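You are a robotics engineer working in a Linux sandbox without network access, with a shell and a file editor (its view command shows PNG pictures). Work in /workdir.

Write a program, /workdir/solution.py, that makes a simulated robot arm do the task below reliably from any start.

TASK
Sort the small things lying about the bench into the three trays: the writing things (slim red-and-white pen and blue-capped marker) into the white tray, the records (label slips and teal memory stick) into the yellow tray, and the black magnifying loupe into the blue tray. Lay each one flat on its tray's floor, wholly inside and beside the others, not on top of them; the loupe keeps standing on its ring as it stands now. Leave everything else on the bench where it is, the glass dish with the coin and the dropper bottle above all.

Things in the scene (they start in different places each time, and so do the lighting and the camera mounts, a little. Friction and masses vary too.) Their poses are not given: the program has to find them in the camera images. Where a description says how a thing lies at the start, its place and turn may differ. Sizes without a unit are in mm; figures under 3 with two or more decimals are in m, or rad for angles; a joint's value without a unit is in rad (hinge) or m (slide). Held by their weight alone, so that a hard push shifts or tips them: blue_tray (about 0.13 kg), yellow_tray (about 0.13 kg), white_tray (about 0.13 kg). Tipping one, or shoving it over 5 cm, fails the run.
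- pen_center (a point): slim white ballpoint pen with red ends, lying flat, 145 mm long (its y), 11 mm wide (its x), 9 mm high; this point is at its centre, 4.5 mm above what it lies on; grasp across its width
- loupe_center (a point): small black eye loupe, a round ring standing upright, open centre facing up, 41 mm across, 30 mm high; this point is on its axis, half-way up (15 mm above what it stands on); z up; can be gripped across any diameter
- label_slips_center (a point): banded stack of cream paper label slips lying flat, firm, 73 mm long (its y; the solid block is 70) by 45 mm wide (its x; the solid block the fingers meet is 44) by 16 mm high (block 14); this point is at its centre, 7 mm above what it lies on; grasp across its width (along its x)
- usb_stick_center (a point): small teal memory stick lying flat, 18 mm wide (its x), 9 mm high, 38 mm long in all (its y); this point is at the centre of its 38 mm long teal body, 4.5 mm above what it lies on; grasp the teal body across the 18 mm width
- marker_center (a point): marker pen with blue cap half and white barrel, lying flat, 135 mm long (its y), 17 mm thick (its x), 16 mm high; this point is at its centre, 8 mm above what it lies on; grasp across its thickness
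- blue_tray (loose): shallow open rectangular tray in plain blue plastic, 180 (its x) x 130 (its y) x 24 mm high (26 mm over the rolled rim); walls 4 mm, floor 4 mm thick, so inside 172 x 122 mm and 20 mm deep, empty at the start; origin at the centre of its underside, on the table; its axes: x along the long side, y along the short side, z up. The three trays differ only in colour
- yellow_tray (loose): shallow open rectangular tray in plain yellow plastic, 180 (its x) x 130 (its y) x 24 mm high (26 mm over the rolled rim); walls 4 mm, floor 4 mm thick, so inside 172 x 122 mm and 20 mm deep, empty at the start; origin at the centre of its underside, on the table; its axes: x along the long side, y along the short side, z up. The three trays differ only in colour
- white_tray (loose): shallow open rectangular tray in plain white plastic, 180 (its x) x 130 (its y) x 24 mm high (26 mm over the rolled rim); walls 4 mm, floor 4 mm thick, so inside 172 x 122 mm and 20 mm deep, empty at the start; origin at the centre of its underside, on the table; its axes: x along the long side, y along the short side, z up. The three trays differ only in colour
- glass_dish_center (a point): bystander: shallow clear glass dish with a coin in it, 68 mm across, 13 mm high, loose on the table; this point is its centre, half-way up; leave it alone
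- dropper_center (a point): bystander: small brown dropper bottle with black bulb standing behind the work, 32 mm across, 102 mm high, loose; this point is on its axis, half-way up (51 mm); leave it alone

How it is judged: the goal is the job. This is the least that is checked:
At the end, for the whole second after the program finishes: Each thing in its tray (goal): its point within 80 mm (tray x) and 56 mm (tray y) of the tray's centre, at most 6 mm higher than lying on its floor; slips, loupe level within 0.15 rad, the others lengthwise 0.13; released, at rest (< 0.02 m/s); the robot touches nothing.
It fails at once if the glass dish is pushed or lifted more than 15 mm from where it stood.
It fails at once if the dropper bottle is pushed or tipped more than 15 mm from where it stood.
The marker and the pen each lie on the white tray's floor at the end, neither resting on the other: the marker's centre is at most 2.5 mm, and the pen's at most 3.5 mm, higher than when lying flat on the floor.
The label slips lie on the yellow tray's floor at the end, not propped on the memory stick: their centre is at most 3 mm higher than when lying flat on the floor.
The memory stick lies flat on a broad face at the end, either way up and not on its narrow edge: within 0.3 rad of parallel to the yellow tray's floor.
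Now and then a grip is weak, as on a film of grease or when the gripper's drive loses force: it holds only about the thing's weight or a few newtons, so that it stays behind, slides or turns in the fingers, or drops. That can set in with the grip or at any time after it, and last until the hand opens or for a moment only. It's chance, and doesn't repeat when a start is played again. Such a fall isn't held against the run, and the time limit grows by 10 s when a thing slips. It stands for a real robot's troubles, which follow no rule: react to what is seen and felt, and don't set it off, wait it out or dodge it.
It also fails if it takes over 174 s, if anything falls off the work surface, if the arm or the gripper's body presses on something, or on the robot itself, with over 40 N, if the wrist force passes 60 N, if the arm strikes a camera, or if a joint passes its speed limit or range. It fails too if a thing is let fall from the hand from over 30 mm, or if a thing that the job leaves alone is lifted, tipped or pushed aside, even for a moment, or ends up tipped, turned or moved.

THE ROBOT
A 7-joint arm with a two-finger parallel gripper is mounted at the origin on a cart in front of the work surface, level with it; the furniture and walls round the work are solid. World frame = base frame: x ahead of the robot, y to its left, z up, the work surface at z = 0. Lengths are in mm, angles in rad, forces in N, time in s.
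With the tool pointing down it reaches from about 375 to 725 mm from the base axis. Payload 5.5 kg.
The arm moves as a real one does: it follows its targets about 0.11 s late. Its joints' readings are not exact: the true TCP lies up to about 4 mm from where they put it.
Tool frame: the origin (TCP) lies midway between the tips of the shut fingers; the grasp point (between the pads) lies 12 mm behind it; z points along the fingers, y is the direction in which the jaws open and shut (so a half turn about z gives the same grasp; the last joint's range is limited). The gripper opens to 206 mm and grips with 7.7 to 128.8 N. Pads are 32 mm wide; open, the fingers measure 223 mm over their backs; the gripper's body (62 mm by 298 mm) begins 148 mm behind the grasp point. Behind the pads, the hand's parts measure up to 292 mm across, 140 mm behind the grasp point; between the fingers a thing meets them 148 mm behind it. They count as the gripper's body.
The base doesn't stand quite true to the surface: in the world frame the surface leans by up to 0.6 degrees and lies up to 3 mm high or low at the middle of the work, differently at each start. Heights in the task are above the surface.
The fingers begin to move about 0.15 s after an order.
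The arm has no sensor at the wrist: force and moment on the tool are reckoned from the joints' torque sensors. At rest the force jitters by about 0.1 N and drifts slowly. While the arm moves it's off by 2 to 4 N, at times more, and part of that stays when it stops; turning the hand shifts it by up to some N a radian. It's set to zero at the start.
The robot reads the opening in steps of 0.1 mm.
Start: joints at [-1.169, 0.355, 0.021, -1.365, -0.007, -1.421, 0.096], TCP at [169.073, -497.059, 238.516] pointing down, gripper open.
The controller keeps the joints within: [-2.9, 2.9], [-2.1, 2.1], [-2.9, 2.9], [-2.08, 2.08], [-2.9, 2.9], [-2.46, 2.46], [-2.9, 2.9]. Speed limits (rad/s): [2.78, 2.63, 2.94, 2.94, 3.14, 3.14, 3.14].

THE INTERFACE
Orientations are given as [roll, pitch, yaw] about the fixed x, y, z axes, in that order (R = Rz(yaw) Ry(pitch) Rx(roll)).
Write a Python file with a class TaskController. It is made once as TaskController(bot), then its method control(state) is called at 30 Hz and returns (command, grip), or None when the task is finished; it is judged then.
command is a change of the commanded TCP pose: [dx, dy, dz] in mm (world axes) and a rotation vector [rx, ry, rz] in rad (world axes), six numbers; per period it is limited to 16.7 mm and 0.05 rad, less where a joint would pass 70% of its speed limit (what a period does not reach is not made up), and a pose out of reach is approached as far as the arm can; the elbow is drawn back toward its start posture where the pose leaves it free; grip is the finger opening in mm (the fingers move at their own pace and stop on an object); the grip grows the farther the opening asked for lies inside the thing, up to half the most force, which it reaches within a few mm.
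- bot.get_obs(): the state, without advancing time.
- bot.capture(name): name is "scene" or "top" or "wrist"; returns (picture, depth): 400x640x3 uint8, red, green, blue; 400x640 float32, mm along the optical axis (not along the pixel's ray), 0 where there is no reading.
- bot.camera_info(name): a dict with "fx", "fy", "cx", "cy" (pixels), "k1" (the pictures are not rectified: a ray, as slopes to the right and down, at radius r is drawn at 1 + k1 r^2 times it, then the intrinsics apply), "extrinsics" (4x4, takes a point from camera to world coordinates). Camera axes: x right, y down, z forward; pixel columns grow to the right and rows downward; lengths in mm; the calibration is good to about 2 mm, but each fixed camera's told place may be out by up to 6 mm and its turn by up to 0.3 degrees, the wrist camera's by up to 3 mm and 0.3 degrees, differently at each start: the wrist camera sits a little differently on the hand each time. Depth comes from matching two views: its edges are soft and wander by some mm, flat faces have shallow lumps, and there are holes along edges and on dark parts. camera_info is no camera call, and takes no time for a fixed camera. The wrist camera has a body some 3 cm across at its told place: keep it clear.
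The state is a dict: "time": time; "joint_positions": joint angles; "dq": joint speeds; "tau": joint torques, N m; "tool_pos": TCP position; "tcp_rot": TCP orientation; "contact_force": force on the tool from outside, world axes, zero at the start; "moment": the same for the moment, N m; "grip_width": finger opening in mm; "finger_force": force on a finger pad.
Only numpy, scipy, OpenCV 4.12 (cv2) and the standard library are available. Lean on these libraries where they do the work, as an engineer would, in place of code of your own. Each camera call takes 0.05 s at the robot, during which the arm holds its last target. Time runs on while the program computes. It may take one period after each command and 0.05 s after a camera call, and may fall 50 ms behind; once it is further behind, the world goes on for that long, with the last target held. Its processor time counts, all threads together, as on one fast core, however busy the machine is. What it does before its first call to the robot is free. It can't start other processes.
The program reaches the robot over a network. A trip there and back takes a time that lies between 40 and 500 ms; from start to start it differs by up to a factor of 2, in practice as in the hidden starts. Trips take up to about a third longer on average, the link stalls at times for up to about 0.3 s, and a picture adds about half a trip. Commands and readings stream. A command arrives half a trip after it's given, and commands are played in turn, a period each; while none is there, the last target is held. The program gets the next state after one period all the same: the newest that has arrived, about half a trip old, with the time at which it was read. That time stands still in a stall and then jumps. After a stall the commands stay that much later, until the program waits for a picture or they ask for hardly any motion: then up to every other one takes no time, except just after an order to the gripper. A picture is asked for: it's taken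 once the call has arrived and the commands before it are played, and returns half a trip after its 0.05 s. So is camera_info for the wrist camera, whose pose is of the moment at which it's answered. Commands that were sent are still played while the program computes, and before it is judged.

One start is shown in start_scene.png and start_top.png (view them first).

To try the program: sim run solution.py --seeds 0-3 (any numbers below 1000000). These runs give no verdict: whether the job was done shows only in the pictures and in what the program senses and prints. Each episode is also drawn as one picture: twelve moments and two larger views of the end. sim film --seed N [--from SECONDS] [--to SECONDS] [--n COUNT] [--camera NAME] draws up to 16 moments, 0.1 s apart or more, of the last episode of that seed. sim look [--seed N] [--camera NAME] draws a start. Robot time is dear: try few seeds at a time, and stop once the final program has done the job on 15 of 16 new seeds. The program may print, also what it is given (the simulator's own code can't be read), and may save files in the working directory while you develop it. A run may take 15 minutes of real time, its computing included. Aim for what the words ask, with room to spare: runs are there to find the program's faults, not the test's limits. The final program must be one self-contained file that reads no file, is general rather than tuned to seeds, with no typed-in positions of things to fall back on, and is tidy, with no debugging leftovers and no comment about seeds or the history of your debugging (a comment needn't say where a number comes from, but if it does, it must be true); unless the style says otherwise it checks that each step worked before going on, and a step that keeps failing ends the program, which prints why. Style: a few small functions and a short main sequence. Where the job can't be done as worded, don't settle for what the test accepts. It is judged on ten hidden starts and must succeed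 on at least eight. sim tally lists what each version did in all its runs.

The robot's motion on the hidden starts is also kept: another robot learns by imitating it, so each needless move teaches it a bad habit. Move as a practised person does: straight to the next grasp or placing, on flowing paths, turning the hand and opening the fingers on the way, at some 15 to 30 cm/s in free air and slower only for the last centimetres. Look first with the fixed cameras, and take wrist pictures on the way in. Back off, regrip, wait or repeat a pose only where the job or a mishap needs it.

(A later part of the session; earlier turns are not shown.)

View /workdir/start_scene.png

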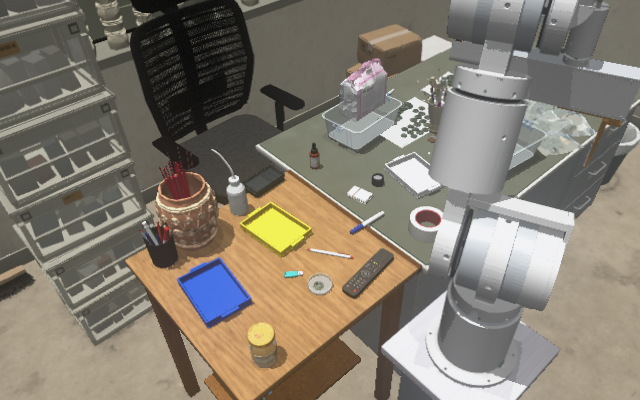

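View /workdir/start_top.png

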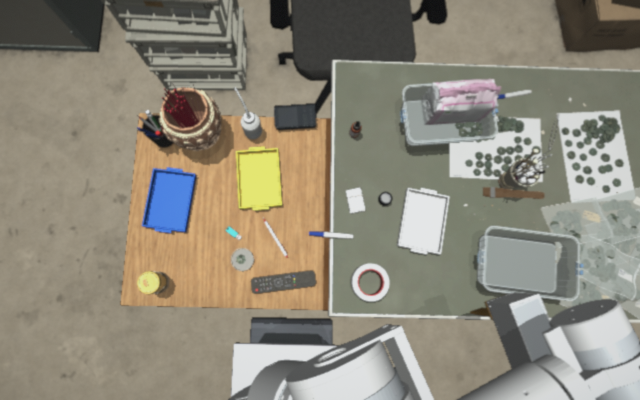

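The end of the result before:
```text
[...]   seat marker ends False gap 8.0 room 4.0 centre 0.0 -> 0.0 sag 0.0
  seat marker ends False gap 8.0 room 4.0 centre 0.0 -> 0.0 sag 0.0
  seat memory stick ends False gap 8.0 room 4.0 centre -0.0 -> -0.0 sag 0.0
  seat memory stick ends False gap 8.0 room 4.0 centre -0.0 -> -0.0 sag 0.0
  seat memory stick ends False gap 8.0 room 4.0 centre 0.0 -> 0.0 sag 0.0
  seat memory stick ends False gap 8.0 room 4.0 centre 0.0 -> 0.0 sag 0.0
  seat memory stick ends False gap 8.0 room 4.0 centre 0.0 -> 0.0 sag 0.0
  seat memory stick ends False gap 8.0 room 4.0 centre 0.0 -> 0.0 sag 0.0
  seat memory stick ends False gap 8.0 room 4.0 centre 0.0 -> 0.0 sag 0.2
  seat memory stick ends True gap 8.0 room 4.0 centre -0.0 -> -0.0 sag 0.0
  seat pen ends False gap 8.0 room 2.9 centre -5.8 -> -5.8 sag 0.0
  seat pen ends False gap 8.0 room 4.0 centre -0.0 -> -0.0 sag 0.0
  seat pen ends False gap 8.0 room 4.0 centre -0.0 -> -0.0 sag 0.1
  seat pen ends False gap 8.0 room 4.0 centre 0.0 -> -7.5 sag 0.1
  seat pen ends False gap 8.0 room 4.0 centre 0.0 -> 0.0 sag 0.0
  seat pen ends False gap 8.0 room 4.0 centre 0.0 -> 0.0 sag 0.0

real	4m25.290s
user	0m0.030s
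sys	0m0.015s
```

```bash
cd /workdir; cat > ct.py <<'E'
import numpy as np,sys
np.set_printoptions(linewidth=250,precision=2,suppress=True)
for r in sys.argv[1:]:
    T=np.loadtxt(f'runs/{r}/trace.txt');F=np.linalg.norm(T[:,11:14],axis=1)
    while F.max()>12:
        i=F.argmax();print(r,T[i,:14],T[i,17]);F[max(i-30,0):i+30]=0
E
python3 ct.py 339615 323008 327090 349253 333363 334176 319392 311456; for r in 339615 334176 327090; do tail -n 12 runs/$r/log.txt; tail -n 24 runs/$r/trace.txt | awk 'NR%2==0'; done; cat runs/333363/log.txt
```

```text
339615 [ 47.82 456.75  62.42   8.86  -1.11  10.   456.6   63.09   3.94  14.87  64.44 -15.37   5.29  52.06] -1.85
339615 [  16.18  569.22 -223.63   24.93   -1.07   38.    569.68 -224.3     3.49   44.62   64.4    -6.65    3.34   19.85] -1.44
339615 [ 37.62 622.33 234.22   6.3    0.05  12.   621.96 233.55   4.52  17.33  64.43  -5.15  -1.66  13.62] -1.26
323008 [  18.64  557.34 -219.54   21.29   -0.86   38.    557.57 -220.1    -1.22   44.62   64.46   -7.76    7.01   46.8 ] -1.47
323008 [  41.74  478.37 -280.62   -2.59   -1.27   12.    479.37 -280.49   -3.54   17.55   70.45   -2.91    9.16   43.09] -1.6
323008 [ 30.03 505.8  147.24  41.45  -0.74  10.   506.01 148.1    1.9   14.66  64.36  -5.03  -3.38  29.41] -1.7
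327090 [  25.35  552.54 -371.24    2.31   -1.74   34.    552.55 -370.85    0.94   17.44   64.43    0.97    8.56   45.55] -1.16
327090 [  31.26  520.27 -203.58   24.69   -1.71   64.    520.7  -204.29   -1.23   69.66   64.46   -8.9     6.56   42.09] -1.6
349253 [ 35.18 498.13 150.37   3.94  -1.14  10.   497.49 149.92   2.87  14.66  64.3   -4.53   1.57  26.28] -1.7
349253 [  23.89  473.48 -122.79   39.38   -1.24    3.    473.9  -123.51    4.72    8.45   64.48   -2.65   -1.14   16.98] -1.8
349253 [  57.14  581.7  -195.05   26.63    0.28   38.    581.25 -195.3     4.88   44.62   64.4     8.32    0.01   14.  ] -1.44
333363 [ 49.31 665.31  26.95   7.22   0.14  25.   665.66  26.25   7.3    8.02  65.95 -14.83   1.74  39.18] -1.21
333363 [ 32.   623.4  231.95  25.4    1.05  64.   622.56 231.07   3.43  69.66  64.42  -6.73  -3.13  13.39] -1.26
334176 [ 28.99 607.37 122.06  26.88  -0.1   38.   608.   119.91   5.55  44.51  64.46  -7.89  -0.86  24.45] -1.41
319392 [ 27.64 537.21 164.15   1.44  -0.35  10.   537.41 163.76   0.94  14.66  64.31  -1.33   1.33  17.77] -1.59
311456 [  40.73  502.83 -273.65    7.18    0.1    64.    501.77 -273.87   -1.48   69.76   64.01    4.46    0.24   12.43] -1.58
pic 11 wrist t 35.55 [616.91 233.03  58.06] w 34.0 f 0.0
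  find memory stick 0.86 [622.33 234.22   0.05] d [-9.21 -0.72 -0.01] under 0.0 bench 2.1
descend [622.33 234.22   0.05] 4.2 from [617.57 234.1   58.     0.06]
pic 12 wrist t 40.29 [553.57  30.11  58.62] w 17.3 f 64.4
  find yellow tray 0.52 [613.25  39.08   0.09] d [ 2.04  3.16 -0.  ] under 4.1 bench 1.4
  seat memory stick ends False gap 8.0 room 4.0 centre 0.0 -> 0.0 sag 0.0
descend [569.43  35.15   0.09] 9.1 from [553.46  30.61  58.     0.09]
pic 13 wrist t 42.33 [569.42  34.82   9.44] w 33.9 f 0.0
  find memory stick 0.78 [570.47  35.3    0.08] d [ 1.04  0.15 -0.01] under 3.8 bench 1.9
pic 14 wrist t 45.61 [453.04  83.46  56.49] w 24.0 f 0.0
  find marker 0.59 [451.97  72.1    5.17] d [-8.47  0.5  -0.02] under 0.4 bench 1.2
descend [456.75  62.42  -1.11] 4.1 from [454.03  84.05  58.    -1.1 ]
47.08 456.75 62.42 4.15 -1.11 10.00 457.14 62.37 5.31 31.99 0.00 -1.06 0.62 0.50 0.38 0.53 -0.19 -1.85 0.14 -0.77 1.22
47.15 456.75 62.42 4.15 -1.11 10.00 457.28 62.53 5.06 31.99 0.00 -1.03 0.73 0.67 0.37 0.53 -0.19 -1.85 0.14 -0.77 1.22
47.22 456.75 62.42 4.15 -1.11 10.00 457.18 62.65 4.86 31.99 0.00 -1.15 0.88 0.58 0.37 0.53 -0.19 -1.85 0.14 -0.77 1.22
47.28 456.75 62.42 4.15 -1.11 10.00 456.98 62.75 4.66 31.99 0.00 -1.14 0.89 0.93 0.37 0.53 -0.19 -1.85 0.14 -0.77 1.22
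47.35 456.75 62.42 4.15 -1.11 10.00 456.76 62.86 4.46 31.99 0.00 -1.21 0.70 0.93 0.37 0.53 -0.19 -1.85 0.14 -0.77 1.22
47.40 456.75 62.42 4.15 -1.11 10.00 456.63 62.96 4.34 30.17 0.00 -1.18 0.54 0.80 0.37 0.53 -0.19 -1.85 0.14 -0.77 1.22
47.48 456.75 62.42 4.15 -1.11 10.00 456.42 63.13 4.13 15.84 9.84 -1.39 0.38 2.27 0.37 0.53 -0.18 -1.85 0.14 -0.77 1.23
47.55 456.75 62.42 4.16 -1.11 10.00 456.46 63.09 4.09 14.87 64.41 -4.15 3.30 16.74 0.37 0.53 -0.18 -1.85 0.14 -0.77 1.23
47.61 456.75 62.42 4.29 -1.11 10.00 456.47 63.09 4.05 14.87 64.41 -8.32 3.22 25.83 0.37 0.53 -0.18 -1.85 0.14 -0.77 1.23
47.68 456.75 62.42 4.84 -1.11 10.00 456.57 63.09 4.02 14.87 64.41 -8.36 4.04 31.89 0.37 0.53 -0.18 -1.85 0.14 -0.77 1.23
47.75 456.75 62.42 6.23 -1.11 10.00 456.58 63.09 3.98 14.87 64.43 -12.51 4.40 41.91 0.37 0.53 -0.18 -1.85 0.13 -0.77 1.23
47.82 456.75 62.42 8.86 -1.11 10.00 456.60 63.09 3.94 14.87 64.44 -15.37 5.29 52.06 0.37 0.53 -0.18 -1.85 0.13 -0.77 1.23
  find yellow tray 0.16 [606.03 -23.51   0.14] d [35.36  5.88 -0.  ] under 3.9 bench 0.7
  seat label slips ends False gap 8.0 room 4.0 centre -16.8 -> -16.8 sag 1.8
descend [586.02 -26.34   0.14] 11.1 from [593.44 -26.15  58.     0.14]
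pic 10 wrist t 33.20 [585.84 -26.78  11.32] w 59.9 f 0.0
  find label slips 0.42 [569.23 -28.43   0.14] d [-0.16  0.27 -0.  ] under 2.8 bench 0.7
pic 11 wrist t 35.83 [ 526.7  -151.18   58.69] w 34.0 f 0.0
  find memory stick 0.86 [ 534.01 -146.89    0.1 ] d [-6.36  0.35 -0.08] under 0.4 bench -0.4
descend [ 534.01 -146.89    0.1 ] 1.8 from [ 526.6  -149.81   58.      0.18]
pic 12 wrist t 40.22 [549.01 -32.85  58.86] w 17.2 f 64.4
  find yellow tray 0.34 [566.15 -29.13   0.13] d [-39.87  -5.62  -0.01] under 3.9 bench 0.6
  seat memory stick ends False gap 8.0 room 4.0 centre 0.0 -> 0.0 sag 0.2
descend [522.55 -35.01   0.13] 8.4 from [548.6  -31.64  58.     0.14]
40.63 541.08 -32.61 54.82 0.14 12.00 548.62 -32.20 58.31 17.23 64.39 -2.45 0.88 1.48 0.03 0.55 -0.00 -1.59 0.00 -1.00 -0.12
40.69 537.14 -33.12 51.98 0.14 12.00 548.55 -32.25 58.16 17.23 64.39 -2.31 0.68 1.66 0.03 0.55 -0.00 -1.59 0.00 -1.00 -0.12
40.76 533.00 -33.66 47.83 0.14 12.00 547.91 -32.27 57.49 17.23 64.40 -1.75 0.70 1.55 0.03 0.55 -0.00 -1.59 0.00 -1.00 -0.12
40.84 529.19 -34.15 42.48 0.14 12.00 545.22 -32.45 55.33 17.23 64.40 -0.82 0.41 1.14 0.03 0.55 -0.01 -1.60 0.00 -1.00 -0.12
40.90 526.15 -34.54 36.31 0.13 12.00 542.17 -32.73 53.18 17.23 64.39 -1.36 0.64 0.76 0.03 0.55 -0.01 -1.61 0.01 -0.99 -0.12
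40.97 524.11 -34.81 29.88 0.13 12.00 538.07 -33.25 50.68 17.23 64.40 -0.97 0.48 0.77 0.03 0.55 -0.01 -1.62 0.01 -0.98 -0.12
41.02 523.03 -34.95 23.81 0.13 12.00 534.32 -33.80 48.21 17.23 64.40 -1.00 0.93 0.08 0.03 0.54 -0.02 -1.63 0.01 -0.97 -0.12
41.10 522.63 -35.00 18.61 0.13 12.00 529.72 -34.50 43.97 17.23 64.40 -1.81 -0.16 1.84 0.04 0.54 -0.02 -1.65 0.01 -0.95 -0.12
41.17 522.55 -35.01 14.61 0.13 12.00 526.37 -34.97 39.29 17.23 64.39 -2.00 -0.43 0.85 0.04 0.54 -0.02 -1.67 0.01 -0.93 -0.13
41.23 522.55 -35.01 11.86 0.13 12.00 524.62 -35.21 34.90 17.23 64.40 -1.90 -0.29 1.93 0.04 0.54 -0.03 -1.69 0.02 -0.91 -0.13
41.29 522.55 -35.01 10.17 0.13 12.00 523.91 -35.31 30.44 17.23 64.39 -2.67 0.13 2.39 0.04 0.54 -0.03 -1.69 0.02 -0.90 -0.13
41.35 522.55 -35.01 9.23 0.13 12.00 523.53 -35.32 25.37 17.23 64.40 -3.19 0.48 1.63 0.04 0.55 -0.03 -1.70 0.02 -0.89 -0.13
descend [539.28 190.47   0.9 ] -1.3 from [533.64 175.53  58.     0.88]
pic 6 wrist t 22.43 [ 559.69 -400.7    55.9 ] w 17.3 f 64.4
  find yellow tray 0.20 [ 545.03 -414.59    1.4 ] d [ 14.35 -17.11  -1.62] under 4.4 bench -5.9
  seat memory stick ends False gap 8.0 room 4.0 centre -0.0 -> -0.0 sag 0.0
descend [ 552.54 -371.24   -1.74] 2.2 from [ 560.47 -401.05   58.     -0.12]
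pic 7 wrist t 25.89 [ 552.06 -370.98    1.86] w 34.0 f 0.0
  find memory stick 0.63 [ 553.26 -374.07    1.38] d [ 0.72 -2.83  3.13] under 4.2 bench -2.0
pic 8 wrist t 28.83 [ 523.98 -202.6    57.13] w 86.0 f 0.0
  find label slips 0.40 [ 520.27 -203.57    3.01] d [-2.71  7.55  0.04] under -0.9 bench -4.6
descend [ 520.27 -203.57   -1.71] -1.6 from [ 524.47 -202.53   58.     -1.74]
pic 9 wrist t 33.84 [ 541.08 -437.53   58.18] w 69.5 f 64.4
  find yellow tray 0.00 None d None under 0.0 
32.70 541.05 -436.73 70.67 -1.74 64.00 540.02 -402.31 90.55 69.55 64.40 0.48 -0.78 -0.33 -0.60 0.75 0.06 -1.12 -0.05 -1.26 1.20
32.78 541.09 -437.19 67.28 -1.74 64.00 541.79 -418.87 89.15 69.55 64.40 0.26 -2.06 -0.17 -0.63 0.77 0.08 -1.08 -0.06 -1.28 1.19
32.87 541.10 -437.25 64.27 -1.74 64.00 543.04 -430.77 86.59 69.55 64.40 0.93 -2.02 -0.99 -0.64 0.79 0.09 -1.05 -0.06 -1.29 1.18
32.92 541.10 -437.25 61.85 -1.74 64.00 543.34 -435.87 83.80 69.55 64.40 0.92 -1.66 0.21 -0.65 0.80 0.09 -1.04 -0.07 -1.30 1.18
33.00 541.10 -437.25 60.09 -1.74 64.00 542.30 -438.15 78.68 69.55 64.40 1.31 -1.37 0.08 -0.66 0.81 0.09 -1.03 -0.07 -1.30 1.17
33.06 541.10 -437.25 58.96 -1.74 64.00 540.93 -437.67 74.80 69.55 64.40 1.19 -0.28 -0.46 -0.66 0.81 0.10 -1.03 -0.07 -1.30 1.17
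33.13 541.10 -437.25 58.34 -1.74 64.00 540.84 -437.28 70.55 69.55 64.40 0.11 -0.12 0.68 -0.66 0.82 0.10 -1.04 -0.07 -1.29 1.17
33.19 541.10 -437.25 58.08 -1.74 64.00 541.26 -437.35 67.41 69.55 64.40 0.44 -0.81 -0.77 -0.66 0.82 0.10 -1.04 -0.07 -1.28 1.17
33.27 541.10 -437.25 58.01 -1.74 64.00 540.99 -436.80 63.81 69.55 64.40 0.46 -0.22 -0.86 -0.66 0.82 0.10 -1.05 -0.08 -1.28 1.17
33.33 541.10 -437.25 58.00 -1.74 64.00 540.84 -436.32 61.67 69.55 64.40 0.70 -0.54 -1.01 -0.66 0.82 0.10 -1.05 -0.08 -1.27 1.17
33.40 541.10 -437.25 58.00 -1.74 64.00 541.17 -436.04 59.93 69.55 64.40 0.29 -0.92 -1.01 -0.66 0.83 0.10 -1.05 -0.08 -1.27 1.17
33.46 541.10 -437.25 58.00 -1.74 64.00 541.52 -436.22 59.28 69.55 64.40 0.09 -1.09 -1.10 -0.66 0.83 0.10 -1.05 -0.08 -1.27 1.17
pic 0 wrist t 0.53 [ 168.97 -496.66  238.1 ] w 205.5 f 0.0
pic 1 top t 0.95 [ 168.96 -496.67  238.1 ] w 205.5 f 0.0
  find white tray 0.47 [670.37   2.59   0.15] d None under 3.8 bench 8.6
  find yellow tray 0.50 [487.48 338.16   3.08] d None under 3.0 bench 8.9
  find blue tray 0.52 [ 444.34 -435.53   -0.04] d None under 4.1 bench 10.7
  find pen 0.48 [533.34 122.11   1.31] d None under -4.9 bench 9.1
  find marker 0.48 [ 488.2  -121.18    1.3 ] d None under -1.9 bench 9.8
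  find label slips 0.61 [629.82 230.98   2.65] d None under -1.8 bench 8.4
  find memory stick 0.71 [ 555.3  -184.77    2.63] d None under 1.2 bench 9.6
  find loupe 0.71 [ 594.29 -264.     -0.  ] d None under 1.2 bench 9.5
pic 2 wrist t 5.11 [ 587.5  -251.09   57.65] w 57.0 f 0.0
  find loupe 0.91 [ 591.1  -260.87    0.  ] d [-3.19  3.12  0.01] under 0.3 bench -0.1
descend [ 591.1  -260.87   -1.17] 7.9 from [ 588.96 -251.05   58.     -1.18]
pic 3 wrist t 10.03 [ 462.95 -424.6    58.58] w 38.5 f 64.3
  find blue tray 0.31 [ 439.62 -426.39   -0.06] d [-4.72  9.14 -0.02] under 4.1 bench 1.1
  seat loupe ends False gap 8.0 room 4.0 centre 0.0 -> 0.0 sag 0.0
descend [ 464.58 -427.8    -1.1 ] 14.4 from [ 462.82 -424.15   58.     -1.09]
pic 4 wrist t 12.12 [ 464.73 -428.22   14.83] w 57.0 f 0.0
  find loupe 0.76 [ 465.26 -428.94    0.1 ] d [ 0.68 -1.14  1.2 ] under 4.3 bench 1.0
pic 5 wrist t 15.37 [ 541.84 -178.12   57.8 ] w 34.0 f 0.0
  find memory stick 0.86 [ 553.56 -181.86    2.6 ] d [-1.74  2.91 -0.02] under 0.2 bench 1.1
descend [ 553.56 -181.86   -0.54] 3.1 from [ 543.12 -177.87   58.     -0.52]
pic 6 wrist t 22.37 [428.22 339.54  57.49] w 17.4 f 64.4
  find yellow tray 0.58 [484.88 336.38   3.06] d [-2.59 -1.77 -0.02] under 4.0 bench 1.3
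  seat memory stick ends False gap 8.0 room 4.0 centre 0.0 -> 0.0 sag 0.0
descend [441.02 339.79  -0.08] 9.5 from [429.57 341.44  58.    -0.06]
pic 7 wrist t 24.52 [440.92 339.15   9.65] w 34.0 f 0.0
  find memory stick 0.79 [442.07 339.38   3.06] d [ 1.06 -0.41  3.14] under 4.0 bench 3.1
pic 8 wrist t 29.50 [621.88 217.62  57.58] w 86.0 f 0.0
  find label slips 0.73 [623.4  231.95   2.62] d [-6.41  0.98 -0.03] under -1.1 bench 0.2
descend [623.4  231.95   1.05] 3.3 from [623.17 218.65  58.     1.08]
pic 9 wrist t 36.26 [507.26 333.8   56.71] w 69.7 f 64.4
  find yellow tray 0.22 [488.54 340.79   3.  ] d [ 3.66  4.41 -0.07] under 4.1 bench 1.4
  seat label slips ends True gap 8.0 room 4.0 centre 0.0 -> 0.0 sag 0.1
descend [525.15 335.41  -0.15] 9.4 from [507.81 334.6   58.    -0.08]
pic 10 wrist t 38.42 [524.71 334.7    8.55] w 86.0 f 0.0
  find label slips 0.56 [526.34 333.53   1.43] d [ 1.19 -1.88  0.  ] under 3.0 bench 1.3
pic 11 wrist t 42.10 [528.91 107.76  58.11] w 25.0 f 0.0
  find pen 0.88 [532.36 125.95   1.29] d [-0.97  3.83 -0.02] under 0.1 bench 2.0
descend [532.36 125.95   1.29] 4.0 from [529.66 108.6   58.     1.31]
pic 12 wrist t 47.62 [651.93  23.01  55.51] w 7.9 f 64.2
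  find white tray 0.38 [668.46   4.17   0.14] d [-1.92  1.58 -0.01] under 3.9 bench -1.3
  seat pen ends False gap 8.0 room 4.0 centre -0.0 -> -0.0 sag 0.1
descend [665.31  26.95   0.14] 6.5 from [653.18  23.31  58.     0.15]
pic 13 wrist t 49.77 [664.83  26.57   4.94] w 24.9 f 0.0
  find pen 0.39 [664.1   25.74   0.11] d [-1.2  -1.21 -0.02] under 3.9 bench 0.2
pic 14 wrist t 53.12 [ 482.36 -134.77   57.62] w 32.0 f 0.0
  find marker 0.75 [ 481.84 -117.92    1.28] d [-6.37  3.26 -0.02] under 0.8 bench 1.3
descend [ 481.84 -117.92    1.28] 4.3 from [ 484.42 -134.66   58.      1.3 ]
pic 15 wrist t 58.38 [656.52 -20.78  55.61] w 14.6 f 64.2
  find white tray 0.35 [666.36   5.6    0.13] d [-2.1   1.43 -0.01] under 4.0 bench -1.2
  seat marker ends False gap 8.0 room 4.0 centre -0.0 -> -0.0 sag 0.0
descend [669.37 -17.2    0.13] 7.1 from [657.74 -20.53  58.     0.14]
pic 16 wrist t 60.53 [668.56 -17.52   5.71] w 32.0 f 0.0
  find marker 0.47 [669.54 -17.04   0.17] d [0.17 0.17 0.04] under 4.4 bench 0.4
```

```bash
cd /workdir; cat > hz.py <<'E'
import re,glob,numpy as np
o=[]
for f in glob.glob('runs/*/log.txt'):
    t=open(f).read()
    for m in re.finditer(r'([-\d.]+) *\] w [\d.]+ f [\d.]+\n  find \w+ tray.*bench (\S+)\n(?:  seat.*\n)?descend .*?\] (\S+) from.*\npic.* ([-\d.]+) *\] w.*\n  find.*bench (\S+)',t):
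        z,b,c,z2,b2=map(float,m.groups());o.append((z-58,z2-c,b-b2))
o=np.array(sorted(o));np.set_printoptions(linewidth=250,precision=1,suppress=True);print(o.T)
A=np.c_[o[:,:2],np.ones(len(o))];c=np.linalg.lstsq(A,o[:,2])[0];print(list(c),o[:,2].mean(),o[:,2].std(),(o[:,2]-A@c).std())
E
python3 hz.py; cat runs/349253/log.txt | sed -n 11,34p; awk '$11>0.2 && $11<50 || ($6==35 && $10<38)' runs/349253/trace.txt | cut -d' ' -f1-14 | head -30;  grep -A14 -m1 "find marker 0.[67]" runs/319392/log.txt
```

```text
[[-2.5 -2.4 -2.1 -1.7 -1.3 -1.3 -0.9 -0.5 -0.4 -0.3 -0.2 -0.2 -0.2 -0.2 -0.2 -0.2 -0.2 -0.1 -0.1 -0.1 -0.   0.1  0.1  0.1  0.1  0.1  0.2  0.2  0.2  0.3  0.3  0.3  0.3  0.3  0.4  0.4  0.4  0.4  0.6  0.6  0.6  0.6  0.7  0.8]
 [-1.6 -1.4 -0.3 -1.6 -0.9 -0.8 -0.6  0.2 -1.4  0.1 -0.8  0.4  0.  -0.3  0.3  0.4 -0.3 -0.4  0.2  0.2  0.4  0.1  0.4  0.4  0.4  0.4  0.2  0.2  0.4  0.1 -0.2  0.4  0.3  0.7  0.5  0.6  0.5  0.4  0.4  0.4  0.3  0.4  0.4  0.2]
 [-1.5 -1.6 -3.9 -1.   0.3  0.1 -0.9 -1.8  1.8 -0.7  0.4 -0.6 -0.6 -0.2 -0.4 -0.3 -0.5  0.3 -0.9 -0.6 -0.3 -0.6  0.8  0.1 -0.7  0.4  0.2  0.   0.5 -0.4 -0.4  0.4  0.  -0.2 -0.5 -0.1 -0.4 -0.5  0.1 -0.3 -0.5  0.   0.4  0. ]]
[np.float64(1.3172142574313899), np.float64(-1.1846091974287396), np.float64(-0.1349472939726766)] -0.33181818181818185 0.832240330038234 0.5597474398391948
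pic 2 wrist t 4.80 [ 456.54 -253.85   57.43] w 57.0 f 0.0
  find loupe 0.91 [ 464.98 -264.86   -0.08] d [ 2.22  2.64 -0.  ] under -0.0 bench 2.2
descend [ 464.98 -264.86   -1.26] 10.3 from [ 458.41 -254.19   58.     -1.26]
pic 3 wrist t 10.66 [ 456.54 -252.59   58.37] w 57.0 f 0.0
  find loupe 0.92 [ 464.74 -265.08    0.1 ] d [ 1.04 -0.55  1.36] under 0.1 bench 2.5
descend [ 464.74 -265.08   -1.07] 10.5 from [ 456.9  -252.3    58.     -1.06]
pic 4 wrist t 15.95 [639.98  -4.34  58.6 ] w 38.8 f 64.4
  find blue tray 0.33 [621.64 -14.94   3.11] d [0.82 0.94 0.04] under 4.0 bench 1.1
  seat loupe ends False gap 8.0 room 4.0 centre 0.0 -> 0.0 sag 0.0
descend [646.63 -15.69  -0.55] 14.3 from [639.64  -5.08  58.    -1.12]
pic 5 wrist t 18.48 [646.83 -16.19  14.73] w 57.0 f 0.0
  find loupe 0.75 [646.06 -16.68  -0.01] d [-0.57 -0.98  0.55] under 3.8 bench 1.4
pic 6 wrist t 21.43 [ 467.36 -109.1    57.53] w 25.0 f 0.0
  find pen 0.84 [ 473.42 -123.3     1.9 ] d [ 1.48 -0.53  0.02] under 0.3 bench 2.1
descend [ 473.42 -123.3    -1.24] 4.1 from [ 467.62 -109.45   58.     -1.26]
pic 7 wrist t 27.34 [533.15 346.08  58.15] w 8.5 f 64.3
  find white tray 0.38 [550.1  367.5    3.07] d [ 1.26 -1.8  -0.02] under 4.0 bench 1.7
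  seat pen ends False gap 8.0 room 4.0 centre 0.0 -> 0.0 sag 0.0
descend [551.79 390.43  -0.07] 9.2 from [533.55 347.14  58.    -0.06]
pic 8 wrist t 29.70 [551.91 389.88   9.6 ] w 24.9 f 0.0
  find pen 0.33 [550.79 389.31   3.05] d [-1.   -1.12  3.12] under 3.9 bench 1.3
pic 9 wrist t 32.98 [490.51 165.32  56.44] w 32.0 f 0.0
  find marker 0.71 [498.13 150.37   2.  ] d [ 0.81 -2.94  0.  ] under 0.2 bench 0.8
descend [498.13 150.37  -1.14] 3.8 from [491.44 166.01  58.    -1.14]
6.93 464.98 -264.86 11.54 -1.26 35.00 464.33 -264.91 10.30 38.73 27.06 0.94 -0.43 2.63
6.97 464.98 -264.86 12.37 -1.26 35.00 464.57 -265.05 10.40 39.16 8.78 1.82 -0.88 0.93
7.00 464.98 -264.86 13.51 -1.26 35.00 464.77 -265.12 10.46 39.27 5.78 1.64 -0.80 0.71
7.04 464.98 -264.86 15.00 -1.26 35.00 464.96 -265.18 10.51 39.38 5.15 1.34 -0.54 0.68
7.08 464.98 -264.86 16.88 -1.26 35.00 465.06 -265.22 10.54 39.38 5.04 1.32 -0.55 0.73
7.11 464.98 -264.86 19.17 -1.26 35.00 465.14 -265.25 10.56 39.38 5.02 1.30 -0.51 0.68
7.12 464.98 -264.86 21.88 -1.26 35.00 465.16 -265.25 10.57 39.38 5.01 1.40 -0.50 0.61
7.16 464.98 -264.86 25.00 -1.26 35.00 465.22 -265.29 10.60 39.38 5.01 1.39 -0.45 0.57
7.20 464.99 -264.85 28.51 -1.26 35.00 465.32 -265.34 10.68 39.27 5.00 1.44 -0.46 0.44
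7.24 465.02 -264.80 32.37 -1.26 35.00 465.50 -265.42 10.81 39.27 5.01 1.28 -0.25 0.62
7.28 465.11 -264.67 36.53 -1.26 35.00 465.74 -265.54 10.96 39.27 5.01 1.36 -0.23 0.58
7.30 465.29 -264.39 40.92 -1.26 35.00 465.99 -265.65 11.11 39.27 5.00 1.57 -0.07 0.47
7.33 465.62 -263.91 45.46 -1.26 35.00 466.24 -265.77 11.36 39.27 5.00 2.48 -0.31 0.33
7.36 466.14 -263.13 50.04 -1.26 35.00 466.06 -265.69 11.59 39.27 5.00 2.82 -0.26 0.13
7.39 466.92 -261.98 54.57 -1.26 35.00 465.39 -265.37 12.05 39.16 5.00 2.43 0.04 -0.79
7.43 467.99 -260.38 58.95 -1.26 35.00 464.37 -264.87 13.24 39.05 5.00 2.04 0.08 -1.74
7.47 469.41 -258.27 63.09 -1.26 35.00 463.76 -264.57 14.93 38.95 4.99 2.03 -0.09 -2.51
7.51 471.21 -255.59 66.93 -1.25 35.00 463.38 -264.37 18.04 38.63 5.00 1.17 0.59 -2.92
7.53 473.41 -252.32 70.41 -1.25 35.00 463.33 -264.36 20.43 38.41 5.00 1.36 0.59 -2.89
7.57 476.02 -248.43 73.50 -1.25 35.00 463.45 -264.43 24.20 38.09 4.94 0.73 0.38 -2.61
7.60 479.05 -243.93 76.18 -1.25 35.00 463.70 -264.53 28.47 36.70 0.00 0.93 0.74 -2.86
7.64 482.47 -238.85 78.45 -1.25 35.00 464.24 -264.69 34.41 35.74 0.00 0.43 0.72 -2.34
7.67 486.25 -233.22 80.32 -1.24 35.00 464.82 -264.70 39.46 35.31 0.00 0.55 0.16 -2.71
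7.71 490.35 -227.13 81.80 -1.24 35.00 465.54 -264.53 44.60 35.20 0.00 1.32 0.02 -1.58
7.73 494.69 -220.67 82.92 -1.24 35.00 466.16 -264.26 48.44 35.10 0.00 1.06 0.21 -1.76
7.78 499.19 -213.97 83.74 -1.23 35.00 467.35 -263.45 54.67 35.10 0.00 1.28 -0.16 -2.17
7.81 503.76 -207.18 84.30 -1.23 35.00 468.47 -262.36 59.41 34.99 0.00 1.74 -0.21 -1.56
7.84 508.29 -200.44 84.65 -1.22 35.00 469.76 -260.81 63.86 34.99 0.00 1.64 -0.15 -1.25
7.88 512.69 -193.90 84.85 -1.22 35.00 471.30 -258.73 67.98 34.99 0.00 1.67 -0.23 -0.96
7.90 516.86 -187.69 84.95 -1.22 35.00 472.64 -256.77 70.80 34.99 0.00 0.97 -0.20 -0.52
  find marker 0.74 [537.21 164.15   2.8 ] d [-2.43  1.12 -0.01] under 0.4 bench -2.3
descend [537.21 164.15  -0.35] 0.7 from [526.44 167.69  58.    -0.34]
pic 9 wrist t 31.30 [520.75 166.98  58.48] w 32.0 f 0.0
  find marker 0.74 [535.77 167.93   2.8 ] d [2.05 5.63 3.14] under 0.4 bench -2.0
descend [535.77 167.93  -0.35] 1.1 from [520.56 167.06  58.    -0.35]
pic 10 wrist t 36.04 [635.82  20.65  58.63] w 14.6 f 64.4
  find white tray 0.36 [644.75  -4.77   3.05] d [-2.26 -2.56  0.01] under 4.1 bench -2.2
  seat marker ends False gap 8.0 room 4.0 centre -0.0 -> -0.0 sag 0.2
descend [646.94  18.13  -0.1 ] 6.4 from [635.57  22.16  58.    -0.11]
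pic 11 wrist t 38.08 [647.31  17.65   6.76] w 32.0 f 0.0
  find marker 0.48 [650.66  16.71   3.05] d [ 3.72 -1.42  3.14] under 4.4 bench -2.2
pic 12 wrist t 41.60 [ 546.98 -216.15   58.03] w 60.0 f 0.0
  find label slips 0.70 [ 557.02 -186.07    1.28] d [-1.84  0.97  0.07] under -0.7 bench -0.8
descend [ 557.02 -186.07    1.28] 2.4 from [ 548.1  -215.9    58.      1.21]
pic 13 wrist t 46.85 [ 568.48 -476.87   58.2 ] w 44.6 f 64.1
```

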